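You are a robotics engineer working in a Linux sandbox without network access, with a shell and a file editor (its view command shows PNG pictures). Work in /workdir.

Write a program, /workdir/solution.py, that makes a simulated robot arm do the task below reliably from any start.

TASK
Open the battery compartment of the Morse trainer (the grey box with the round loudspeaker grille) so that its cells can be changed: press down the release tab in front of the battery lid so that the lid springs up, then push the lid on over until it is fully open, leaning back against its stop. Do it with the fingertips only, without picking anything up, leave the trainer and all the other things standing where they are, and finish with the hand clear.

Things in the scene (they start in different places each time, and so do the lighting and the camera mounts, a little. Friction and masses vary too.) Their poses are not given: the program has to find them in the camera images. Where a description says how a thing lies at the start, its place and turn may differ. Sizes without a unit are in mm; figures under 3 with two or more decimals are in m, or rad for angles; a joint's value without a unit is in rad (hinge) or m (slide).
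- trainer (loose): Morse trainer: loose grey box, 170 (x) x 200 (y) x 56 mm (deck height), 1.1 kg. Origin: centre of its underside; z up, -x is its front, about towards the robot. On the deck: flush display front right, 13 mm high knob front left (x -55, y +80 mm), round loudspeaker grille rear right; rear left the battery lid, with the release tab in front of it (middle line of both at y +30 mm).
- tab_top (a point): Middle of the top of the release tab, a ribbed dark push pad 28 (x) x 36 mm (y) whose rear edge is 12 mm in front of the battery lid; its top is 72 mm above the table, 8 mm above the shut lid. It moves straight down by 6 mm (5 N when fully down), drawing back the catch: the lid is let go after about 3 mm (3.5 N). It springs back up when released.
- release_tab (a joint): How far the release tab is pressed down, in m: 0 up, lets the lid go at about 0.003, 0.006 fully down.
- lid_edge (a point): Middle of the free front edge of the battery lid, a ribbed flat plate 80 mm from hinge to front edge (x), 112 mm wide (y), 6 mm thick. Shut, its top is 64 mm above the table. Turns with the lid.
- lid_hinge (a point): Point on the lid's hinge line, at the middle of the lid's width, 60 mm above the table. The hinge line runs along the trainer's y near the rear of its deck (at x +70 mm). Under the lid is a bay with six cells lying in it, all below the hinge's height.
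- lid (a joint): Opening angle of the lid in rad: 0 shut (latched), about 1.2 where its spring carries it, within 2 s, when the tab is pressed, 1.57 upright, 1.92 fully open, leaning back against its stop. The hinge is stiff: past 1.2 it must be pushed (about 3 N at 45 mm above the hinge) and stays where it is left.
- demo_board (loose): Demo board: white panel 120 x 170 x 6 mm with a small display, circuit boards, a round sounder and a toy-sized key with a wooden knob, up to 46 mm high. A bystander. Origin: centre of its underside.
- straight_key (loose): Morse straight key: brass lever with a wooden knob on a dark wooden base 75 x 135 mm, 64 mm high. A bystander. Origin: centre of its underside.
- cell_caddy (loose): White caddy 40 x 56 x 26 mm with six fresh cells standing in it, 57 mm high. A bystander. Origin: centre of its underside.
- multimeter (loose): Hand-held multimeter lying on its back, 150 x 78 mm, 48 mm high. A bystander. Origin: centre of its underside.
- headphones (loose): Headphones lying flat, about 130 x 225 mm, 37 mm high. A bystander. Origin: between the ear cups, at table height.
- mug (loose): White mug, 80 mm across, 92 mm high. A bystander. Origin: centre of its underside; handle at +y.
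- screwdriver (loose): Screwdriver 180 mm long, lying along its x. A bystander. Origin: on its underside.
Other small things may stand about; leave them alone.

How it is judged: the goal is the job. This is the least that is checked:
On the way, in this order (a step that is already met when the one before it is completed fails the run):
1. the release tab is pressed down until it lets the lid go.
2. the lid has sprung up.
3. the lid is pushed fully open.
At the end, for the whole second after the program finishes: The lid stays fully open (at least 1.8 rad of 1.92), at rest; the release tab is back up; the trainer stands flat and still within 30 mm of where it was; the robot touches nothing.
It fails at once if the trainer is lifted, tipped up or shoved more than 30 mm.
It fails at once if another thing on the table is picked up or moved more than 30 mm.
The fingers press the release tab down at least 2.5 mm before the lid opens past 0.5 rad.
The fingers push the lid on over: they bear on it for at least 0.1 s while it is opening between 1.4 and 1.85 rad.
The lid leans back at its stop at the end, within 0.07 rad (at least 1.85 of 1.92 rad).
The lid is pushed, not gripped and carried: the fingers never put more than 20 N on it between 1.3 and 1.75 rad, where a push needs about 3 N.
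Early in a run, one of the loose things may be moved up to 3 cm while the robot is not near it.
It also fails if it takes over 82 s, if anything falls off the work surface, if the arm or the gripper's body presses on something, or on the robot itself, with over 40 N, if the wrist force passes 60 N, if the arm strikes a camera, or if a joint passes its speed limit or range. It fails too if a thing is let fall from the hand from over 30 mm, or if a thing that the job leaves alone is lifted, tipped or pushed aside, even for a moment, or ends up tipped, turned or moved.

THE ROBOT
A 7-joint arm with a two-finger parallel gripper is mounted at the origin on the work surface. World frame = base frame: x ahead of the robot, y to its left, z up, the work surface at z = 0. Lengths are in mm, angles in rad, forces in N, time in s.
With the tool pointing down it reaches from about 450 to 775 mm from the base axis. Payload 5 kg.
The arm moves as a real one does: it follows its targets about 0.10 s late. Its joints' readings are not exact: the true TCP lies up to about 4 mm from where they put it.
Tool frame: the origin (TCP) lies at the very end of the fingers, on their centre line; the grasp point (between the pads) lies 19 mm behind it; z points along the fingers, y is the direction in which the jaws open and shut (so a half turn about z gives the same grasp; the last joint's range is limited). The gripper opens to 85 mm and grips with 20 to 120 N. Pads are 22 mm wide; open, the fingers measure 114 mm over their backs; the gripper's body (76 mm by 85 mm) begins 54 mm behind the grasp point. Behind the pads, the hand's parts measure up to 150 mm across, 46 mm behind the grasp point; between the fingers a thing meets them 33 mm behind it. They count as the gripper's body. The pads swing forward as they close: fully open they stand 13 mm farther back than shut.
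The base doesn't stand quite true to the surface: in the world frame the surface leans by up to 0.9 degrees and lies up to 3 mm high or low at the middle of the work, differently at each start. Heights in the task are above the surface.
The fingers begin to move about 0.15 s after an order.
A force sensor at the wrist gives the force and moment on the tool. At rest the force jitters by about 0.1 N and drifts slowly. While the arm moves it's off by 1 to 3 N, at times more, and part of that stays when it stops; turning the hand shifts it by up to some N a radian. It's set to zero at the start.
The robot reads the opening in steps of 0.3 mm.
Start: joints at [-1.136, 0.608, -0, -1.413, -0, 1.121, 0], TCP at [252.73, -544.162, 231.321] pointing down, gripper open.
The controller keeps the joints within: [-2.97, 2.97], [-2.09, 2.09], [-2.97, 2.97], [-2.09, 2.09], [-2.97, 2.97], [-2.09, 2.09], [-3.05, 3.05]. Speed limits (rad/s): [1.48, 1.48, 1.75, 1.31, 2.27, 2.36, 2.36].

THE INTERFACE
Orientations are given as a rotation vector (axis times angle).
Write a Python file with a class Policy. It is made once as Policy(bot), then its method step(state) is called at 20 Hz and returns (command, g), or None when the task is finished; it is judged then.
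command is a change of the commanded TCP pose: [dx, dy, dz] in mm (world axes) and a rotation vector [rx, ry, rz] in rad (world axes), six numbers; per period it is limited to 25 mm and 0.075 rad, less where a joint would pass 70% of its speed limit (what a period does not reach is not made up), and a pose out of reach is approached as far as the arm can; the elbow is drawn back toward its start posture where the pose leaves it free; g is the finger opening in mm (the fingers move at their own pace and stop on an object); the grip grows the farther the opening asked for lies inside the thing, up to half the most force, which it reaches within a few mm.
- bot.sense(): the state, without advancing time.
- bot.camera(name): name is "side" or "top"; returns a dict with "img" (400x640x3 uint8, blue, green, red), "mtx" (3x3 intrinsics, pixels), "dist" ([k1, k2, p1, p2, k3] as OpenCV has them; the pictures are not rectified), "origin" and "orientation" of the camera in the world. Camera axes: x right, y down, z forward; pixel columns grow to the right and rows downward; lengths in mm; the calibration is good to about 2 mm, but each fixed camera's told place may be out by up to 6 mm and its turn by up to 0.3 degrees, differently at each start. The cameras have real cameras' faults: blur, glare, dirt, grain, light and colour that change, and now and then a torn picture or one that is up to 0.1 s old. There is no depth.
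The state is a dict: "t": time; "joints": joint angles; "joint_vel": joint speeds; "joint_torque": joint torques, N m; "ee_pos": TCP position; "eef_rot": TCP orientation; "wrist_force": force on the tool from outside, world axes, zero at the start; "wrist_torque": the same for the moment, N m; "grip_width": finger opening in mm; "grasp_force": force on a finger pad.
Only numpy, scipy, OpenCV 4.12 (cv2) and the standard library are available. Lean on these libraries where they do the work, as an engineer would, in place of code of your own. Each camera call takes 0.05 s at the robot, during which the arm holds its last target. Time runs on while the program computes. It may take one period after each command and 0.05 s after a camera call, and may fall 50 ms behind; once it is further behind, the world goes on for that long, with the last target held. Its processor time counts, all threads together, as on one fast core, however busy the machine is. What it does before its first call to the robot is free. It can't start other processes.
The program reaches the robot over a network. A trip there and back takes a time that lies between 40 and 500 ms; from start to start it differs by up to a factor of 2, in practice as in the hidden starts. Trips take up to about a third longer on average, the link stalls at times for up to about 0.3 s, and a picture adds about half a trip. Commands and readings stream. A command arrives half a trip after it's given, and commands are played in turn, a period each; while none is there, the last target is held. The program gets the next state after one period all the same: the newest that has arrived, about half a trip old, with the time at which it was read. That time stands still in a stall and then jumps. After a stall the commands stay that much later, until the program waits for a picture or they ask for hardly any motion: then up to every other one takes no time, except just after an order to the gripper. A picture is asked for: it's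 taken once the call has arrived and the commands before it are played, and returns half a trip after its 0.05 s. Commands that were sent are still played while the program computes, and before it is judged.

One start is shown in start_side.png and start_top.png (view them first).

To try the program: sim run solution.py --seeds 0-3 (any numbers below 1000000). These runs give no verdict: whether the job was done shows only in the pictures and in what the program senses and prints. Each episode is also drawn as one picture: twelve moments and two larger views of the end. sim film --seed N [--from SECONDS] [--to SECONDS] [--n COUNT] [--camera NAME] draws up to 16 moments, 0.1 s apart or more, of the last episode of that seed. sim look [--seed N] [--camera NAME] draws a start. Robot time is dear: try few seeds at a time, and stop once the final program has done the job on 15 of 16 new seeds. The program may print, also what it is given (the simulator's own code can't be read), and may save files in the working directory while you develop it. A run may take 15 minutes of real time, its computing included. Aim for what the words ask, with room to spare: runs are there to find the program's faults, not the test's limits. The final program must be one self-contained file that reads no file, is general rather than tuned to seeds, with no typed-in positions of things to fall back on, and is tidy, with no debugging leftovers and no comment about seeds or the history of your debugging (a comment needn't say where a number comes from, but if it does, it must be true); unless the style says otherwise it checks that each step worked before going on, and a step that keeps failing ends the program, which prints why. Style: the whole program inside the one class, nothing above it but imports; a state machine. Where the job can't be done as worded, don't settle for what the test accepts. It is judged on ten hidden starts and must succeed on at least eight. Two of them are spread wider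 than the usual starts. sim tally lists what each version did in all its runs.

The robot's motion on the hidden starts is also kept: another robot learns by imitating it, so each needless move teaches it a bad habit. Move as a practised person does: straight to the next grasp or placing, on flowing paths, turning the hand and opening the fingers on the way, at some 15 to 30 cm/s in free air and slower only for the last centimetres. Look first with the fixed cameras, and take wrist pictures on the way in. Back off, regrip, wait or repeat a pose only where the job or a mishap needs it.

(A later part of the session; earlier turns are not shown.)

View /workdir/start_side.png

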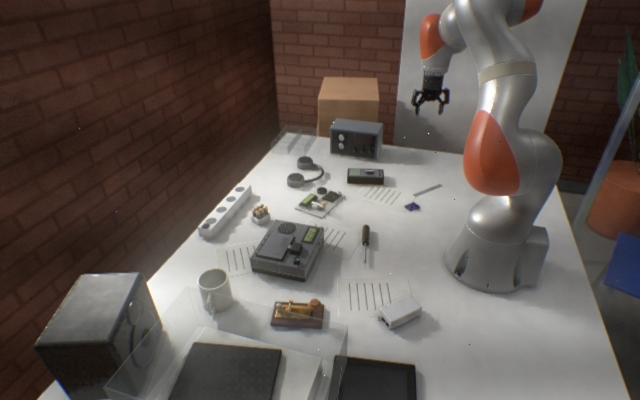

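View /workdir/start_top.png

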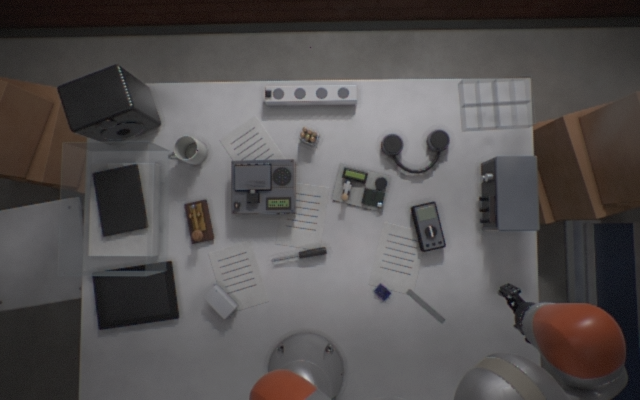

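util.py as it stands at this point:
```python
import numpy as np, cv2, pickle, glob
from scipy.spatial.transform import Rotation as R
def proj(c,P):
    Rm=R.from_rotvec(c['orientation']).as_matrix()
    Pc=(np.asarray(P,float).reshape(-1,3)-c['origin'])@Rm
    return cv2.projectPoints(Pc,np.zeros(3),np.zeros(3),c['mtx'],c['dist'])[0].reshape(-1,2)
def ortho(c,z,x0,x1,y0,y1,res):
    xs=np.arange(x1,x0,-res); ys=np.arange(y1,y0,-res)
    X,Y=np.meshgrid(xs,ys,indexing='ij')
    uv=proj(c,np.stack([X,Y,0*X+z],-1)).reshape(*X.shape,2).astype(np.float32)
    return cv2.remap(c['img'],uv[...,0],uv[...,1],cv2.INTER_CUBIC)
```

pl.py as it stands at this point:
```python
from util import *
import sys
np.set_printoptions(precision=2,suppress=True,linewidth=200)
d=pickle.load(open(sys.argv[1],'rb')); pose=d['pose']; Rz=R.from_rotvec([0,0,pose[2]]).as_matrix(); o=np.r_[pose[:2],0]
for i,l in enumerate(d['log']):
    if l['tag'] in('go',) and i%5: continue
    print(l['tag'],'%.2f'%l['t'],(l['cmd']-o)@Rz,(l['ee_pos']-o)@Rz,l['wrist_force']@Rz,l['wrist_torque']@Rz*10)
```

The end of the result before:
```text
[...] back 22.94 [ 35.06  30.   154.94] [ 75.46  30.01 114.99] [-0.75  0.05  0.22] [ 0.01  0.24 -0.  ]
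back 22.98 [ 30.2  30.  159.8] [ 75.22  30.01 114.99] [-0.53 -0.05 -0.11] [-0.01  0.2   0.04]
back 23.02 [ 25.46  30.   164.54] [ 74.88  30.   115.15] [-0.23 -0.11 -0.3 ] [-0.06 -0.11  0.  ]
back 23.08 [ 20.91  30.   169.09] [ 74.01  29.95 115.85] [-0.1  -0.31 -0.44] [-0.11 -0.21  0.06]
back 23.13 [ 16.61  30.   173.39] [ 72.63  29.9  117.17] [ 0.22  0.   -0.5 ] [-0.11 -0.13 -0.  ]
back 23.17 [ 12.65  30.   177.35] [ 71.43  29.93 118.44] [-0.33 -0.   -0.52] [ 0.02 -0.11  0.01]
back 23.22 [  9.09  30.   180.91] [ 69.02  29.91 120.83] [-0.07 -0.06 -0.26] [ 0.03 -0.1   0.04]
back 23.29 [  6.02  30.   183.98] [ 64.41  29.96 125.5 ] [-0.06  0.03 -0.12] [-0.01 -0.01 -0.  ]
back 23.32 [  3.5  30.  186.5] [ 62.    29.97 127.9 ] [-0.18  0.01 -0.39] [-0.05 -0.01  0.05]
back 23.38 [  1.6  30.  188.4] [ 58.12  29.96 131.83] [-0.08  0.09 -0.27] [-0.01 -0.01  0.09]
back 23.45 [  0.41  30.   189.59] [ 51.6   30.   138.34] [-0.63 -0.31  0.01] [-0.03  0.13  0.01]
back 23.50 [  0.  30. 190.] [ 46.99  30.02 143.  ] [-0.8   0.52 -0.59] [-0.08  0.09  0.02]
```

```bash
cd /workdir; cat > v3.py <<'E'
from util import *
import sys
rows=[]
for f in sys.argv[1:]:
    d=pickle.load(open(f,'rb')); row=[]
    for c in d['pics'][2:]:
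        m=proj(c,[*d['pose'][:2],80])[0].astype(int)-[60,60]
        im=cv2.resize(c['img'][m[1]:m[1]+110,m[0]:m[0]+120],None,fx=4,fy=4,interpolation=cv2.INTER_CUBIC)
        cv2.putText(im,c['tag'],(5,20),0,.7,(0,0,255),2); row.append(im)
    rows+= [np.hstack(row[:4]),np.hstack(row[4:8])]
cv2.imwrite('a.png',np.vstack(rows))
E
python3 v3.py data/exp_*; python3 pl.py $(ls data/exp_*|tail -1) | grep -E '^(push|creep)' | awk 'NR%3==0'; sim film --seed 0 --from 8.3 --to 11.3 --n 16 --camera side
```

View /workdir/a.png

```text
push 14.21 [  4.5  30.  115. ] [  0.    29.98 115.04] [0.2  0.72 0.08] [ 0.04 -0.01  0.09]
push 14.39 [  9.  30. 115.] [ -0.01  29.97 115.  ] [ 0.34  0.68 -0.05] [0.03 0.01 0.17]
push 14.53 [ 13.5  30.  115. ] [ -0.03  30.01 114.98] [0.19 0.62 0.06] [ 0.06 -0.    0.11]
push 14.68 [ 18.  30. 115.] [  2.12  29.96 115.02] [0.12 0.55 0.03] [0.02 0.11 0.13]
push 14.84 [ 22.5  30.  115. ] [  6.1   29.95 115.02] [0.26 0.69 0.3 ] [0.02 0.06 0.1 ]
push 14.98 [ 27.  30. 115.] [ 10.25  29.99 115.  ] [0.31 0.46 0.26] [ 0.03 -0.    0.03]
push 15.11 [ 31.5  30.  115. ] [ 14.04  29.98 115.  ] [0.12 0.2  0.03] [-0.04 -0.02  0.04]
push 15.22 [ 36.  30. 115.] [ 17.27  30.   115.  ] [-0.    0.65 -0.32] [0.02 0.03 0.11]
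push 15.37 [ 40.5  30.  115. ] [ 21.76  29.98 115.02] [0.39 0.12 0.12] [-0.02 -0.03  0.08]
push 15.53 [ 45.  30. 115.] [ 26.78  29.99 115.02] [ 0.18  0.75 -0.03] [0.07 0.05 0.1 ]
push 15.73 [ 49.5  30.  115. ] [ 32.76  29.97 115.  ] [ 0.3   0.89 -0.3 ] [-0.02  0.04  0.14]
push 15.89 [ 54.  30. 115.] [ 37.38  30.   115.  ] [ 0.12  0.55 -0.26] [-0.01  0.18  0.1 ]
push 16.03 [ 58.5  30.  115. ] [ 41.48  29.97 115.02] [-0.72  0.43  0.58] [-0.18  1.02  0.04]
creep 16.17 [ 60.5  30.  115. ] [ 45.46  29.99 114.99] [-0.36  0.9   0.82] [-0.05  1.1   0.05]
creep 16.29 [ 61.25  30.   115.  ] [ 49.26  29.98 115.06] [-0.22  0.7   0.78] [-0.09  1.17  0.07]
creep 16.48 [ 62.  30. 115.] [ 54.72  29.96 115.02] [-0.74  0.55  0.44] [-0.15  1.4   0.06]
creep 16.58 [ 62.75  30.   115.  ] [ 57.97  29.94 115.03] [-0.67  0.39  0.69] [-0.3   1.48  0.1 ]
creep 16.78 [ 63.5  30.  115. ] [ 60.6   29.97 115.02] [-0.56  0.46  0.54] [-0.3   1.29  0.09]
creep 16.93 [ 64.25  30.   115.  ] [ 61.33  29.96 115.01] [-0.44  0.42  0.55] [-0.33  1.43  0.04]
creep 17.09 [ 65.  30. 115.] [ 62.06  29.97 114.99] [-0.48  0.3   0.54] [-0.43  1.38  0.05]
creep 17.23 [ 65.75  30.   115.  ] [ 62.6   29.97 115.02] [-0.6   0.47  0.4 ] [-0.36  1.58  0.06]
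creep 17.38 [ 66.5  30.  115. ] [ 63.36  29.95 115.02] [-0.52  0.47  0.34] [-0.47  1.62  0.03]
creep 17.50 [ 67.25  30.   115.  ] [ 63.94  29.96 115.  ] [-0.43  0.33  0.36] [-0.62  1.63 -0.  ]
creep 17.68 [ 68.  30. 115.] [ 64.81  29.98 115.01] [-0.75  0.22  0.24] [-0.7   1.75  0.1 ]
creep 17.82 [ 68.75  30.   115.  ] [ 65.55  29.94 115.01] [-0.54  0.33  0.03] [-0.83  1.83  0.  ]
creep 17.99 [ 69.5  30.  115. ] [ 66.38  29.95 115.  ] [-0.63  0.25 -0.28] [-0.89  1.91 -0.  ]
creep 18.12 [ 70.25  30.   115.  ] [ 67.    29.96 114.96] [-0.51  0.05 -0.34] [-0.91  2.08  0.03]
creep 18.22 [ 71.  30. 115.] [ 67.47  29.93 114.97] [-0.61  0.06 -0.36] [-1.02  2.15 -0.01]
creep 18.44 [ 71.75  30.   115.  ] [ 68.58  29.97 114.95] [-0.78  0.28 -0.5 ] [-0.74  2.28  0.02]
creep 18.56 [ 72.5  30.  115. ] [ 69.15  29.98 114.94] [-0.99  0.07 -0.86] [-0.64  2.39  0.02]
creep 18.73 [ 73.25  30.   115.  ] [ 69.99  29.97 114.94] [-0.88  0.18 -0.77] [-0.48  2.45  0.  ]
creep 18.85 [ 74.  30. 115.] [ 70.6   30.   114.92] [-0.62  0.45 -0.71] [-0.33  2.53  0.04]
creep 19.04 [ 74.75  30.   115.  ] [ 71.58  29.97 114.95] [-1.    0.23 -0.9 ] [-0.18  2.6   0.02]
creep 19.14 [ 75.5  30.  115. ] [ 72.08  29.98 114.95] [-0.91  0.18 -0.81] [-0.24  2.67  0.04]
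creep 19.34 [ 76.25  30.   115.  ] [ 73.06  29.97 114.93] [-1.    0.46 -0.98] [-0.19  2.75  0.04]
creep 19.49 [ 77.  30. 115.] [ 73.82  30.02 114.93] [-0.91  0.36 -0.81] [-0.17  2.87  0.08]
creep 19.62 [ 77.75  30.   115.  ] [ 74.48  30.   114.93] [-1.2   0.32 -0.84] [-0.13  2.91 -0.01]
creep 19.72 [ 78.5  30.  115. ] [ 74.92  29.98 114.91] [-1.33  0.49 -0.73] [-0.16  2.95  0.02]
creep 19.93 [ 79.25  30.   115.  ] [ 76.02  29.97 114.95] [-1.25  0.39 -0.83] [-0.08  3.12  0.07]
creep 20.09 [ 80.  30. 115.] [ 76.79  30.   114.92] [-1.21  0.57 -1.02] [0.06 3.13 0.07]
creep 20.23 [ 80.75  30.   115.  ] [ 77.49  30.03 114.92] [-1.12  0.75 -0.93] [-0.02  3.25 -0.02]
creep 20.36 [ 81.5  30.  115. ] [ 78.12  30.02 114.92] [-1.46  0.69 -0.95] [-0.    3.29  0.07]
creep 20.54 [ 82.25  30.   115.  ] [ 79.04  30.   114.9 ] [-1.19  0.62 -0.72] [0.01 3.38 0.14]
creep 20.65 [ 83.  30. 115.] [ 79.58  29.99 114.92] [-1.31  0.48 -0.9 ] [0.01 3.42 0.06]
creep 20.83 [ 83.75  30.   115.  ] [ 80.48  30.01 114.91] [-1.46  0.26 -0.67] [-0.01  3.46 -0.  ]
creep 20.98 [ 84.5  30.  115. ] [ 81.18  29.98 114.9 ] [-1.3   0.49 -0.83] [0.03 3.6  0.02]
creep 21.09 [ 85.25  30.   115.  ] [ 81.78  30.01 114.91] [-1.39  0.48 -0.83] [-0.01  3.61  0.1 ]
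creep 21.29 [ 86.  30. 115.] [ 82.77  30.   114.92] [-1.24  0.61 -0.71] [-0.    3.71  0.09]
creep 21.44 [ 86.75  30.   115.  ] [ 83.35  29.97 114.85] [-3.33  0.19 -0.57] [-0.76  7.54  0.02]
creep 21.52 [ 87.5  30.  115. ] [ 83.75  29.95 114.87] [-3.28  0.11 -0.68] [-1.2   7.42 -0.05]
creep 21.73 [ 88.25  30.   115.  ] [ 84.78  29.94 114.86] [-3.35 -0.35 -0.49] [-1.46  7.44 -0.03]
creep 21.88 [ 89.  30. 115.] [ 85.59  29.92 114.87] [-3.14 -0.07 -0.78] [-1.52  7.45 -0.06]
creep 22.04 [ 89.75  30.   115.  ] [ 86.36  29.93 114.87] [-3.03 -0.11 -0.93] [-1.5   7.42 -0.11]
picture: /workdir/pics/part_0_0.png
```

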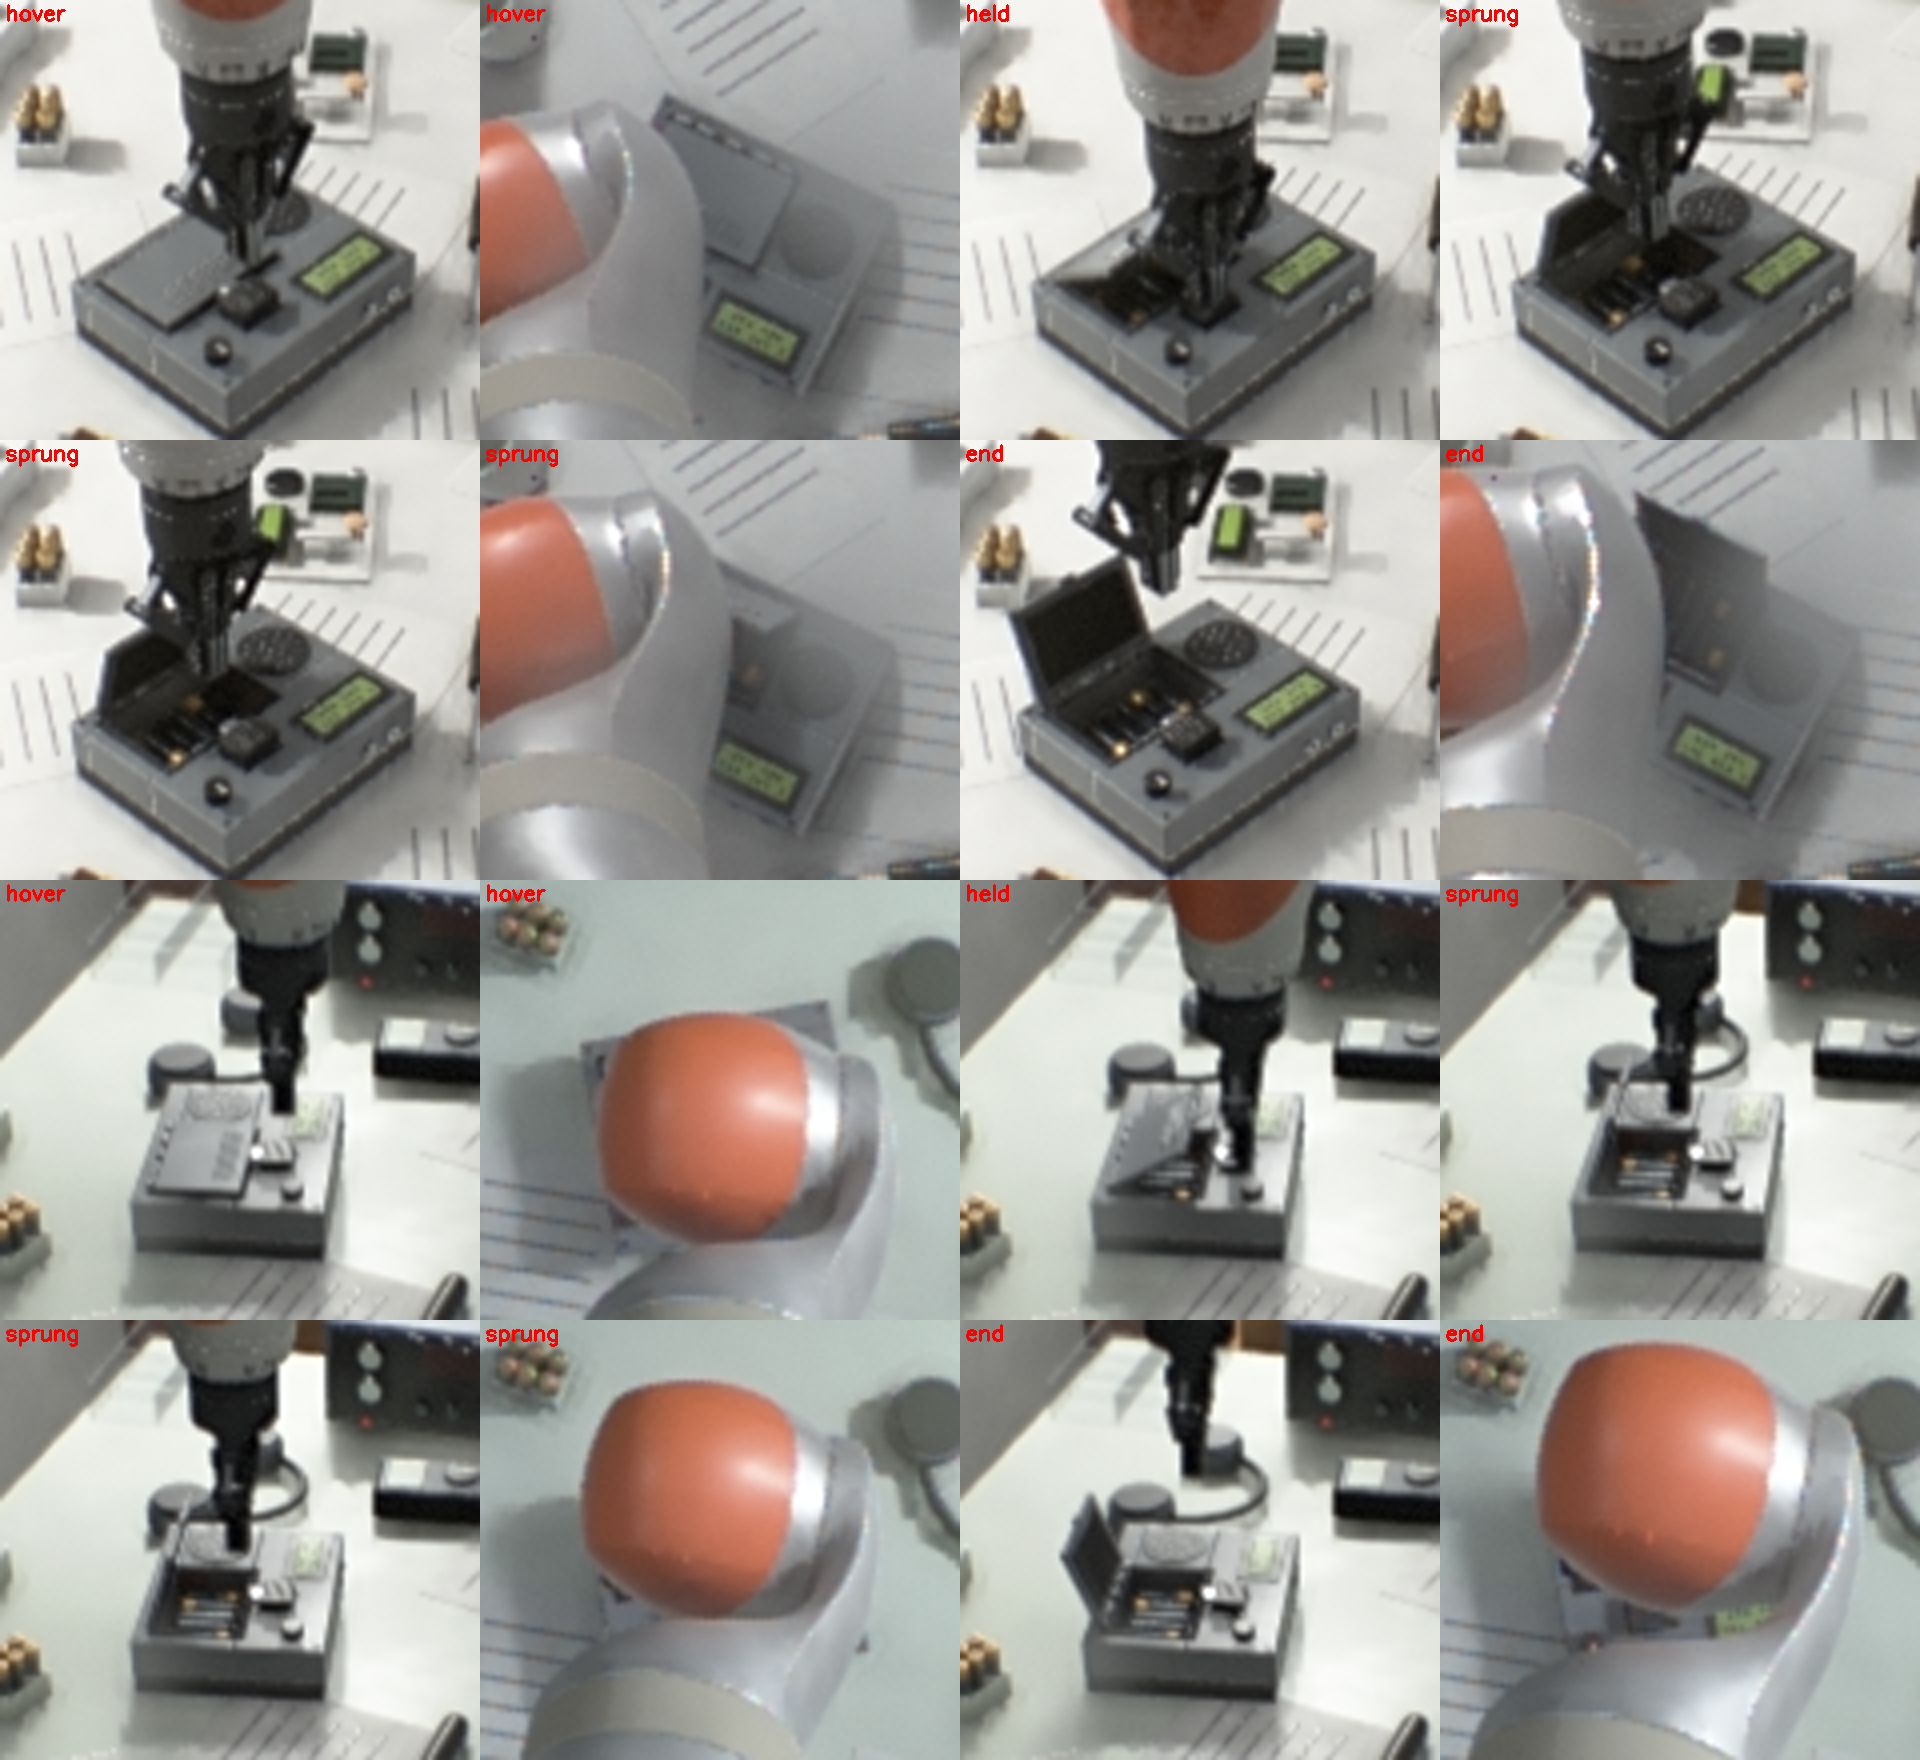

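View /workdir/pics/part_0_0.png

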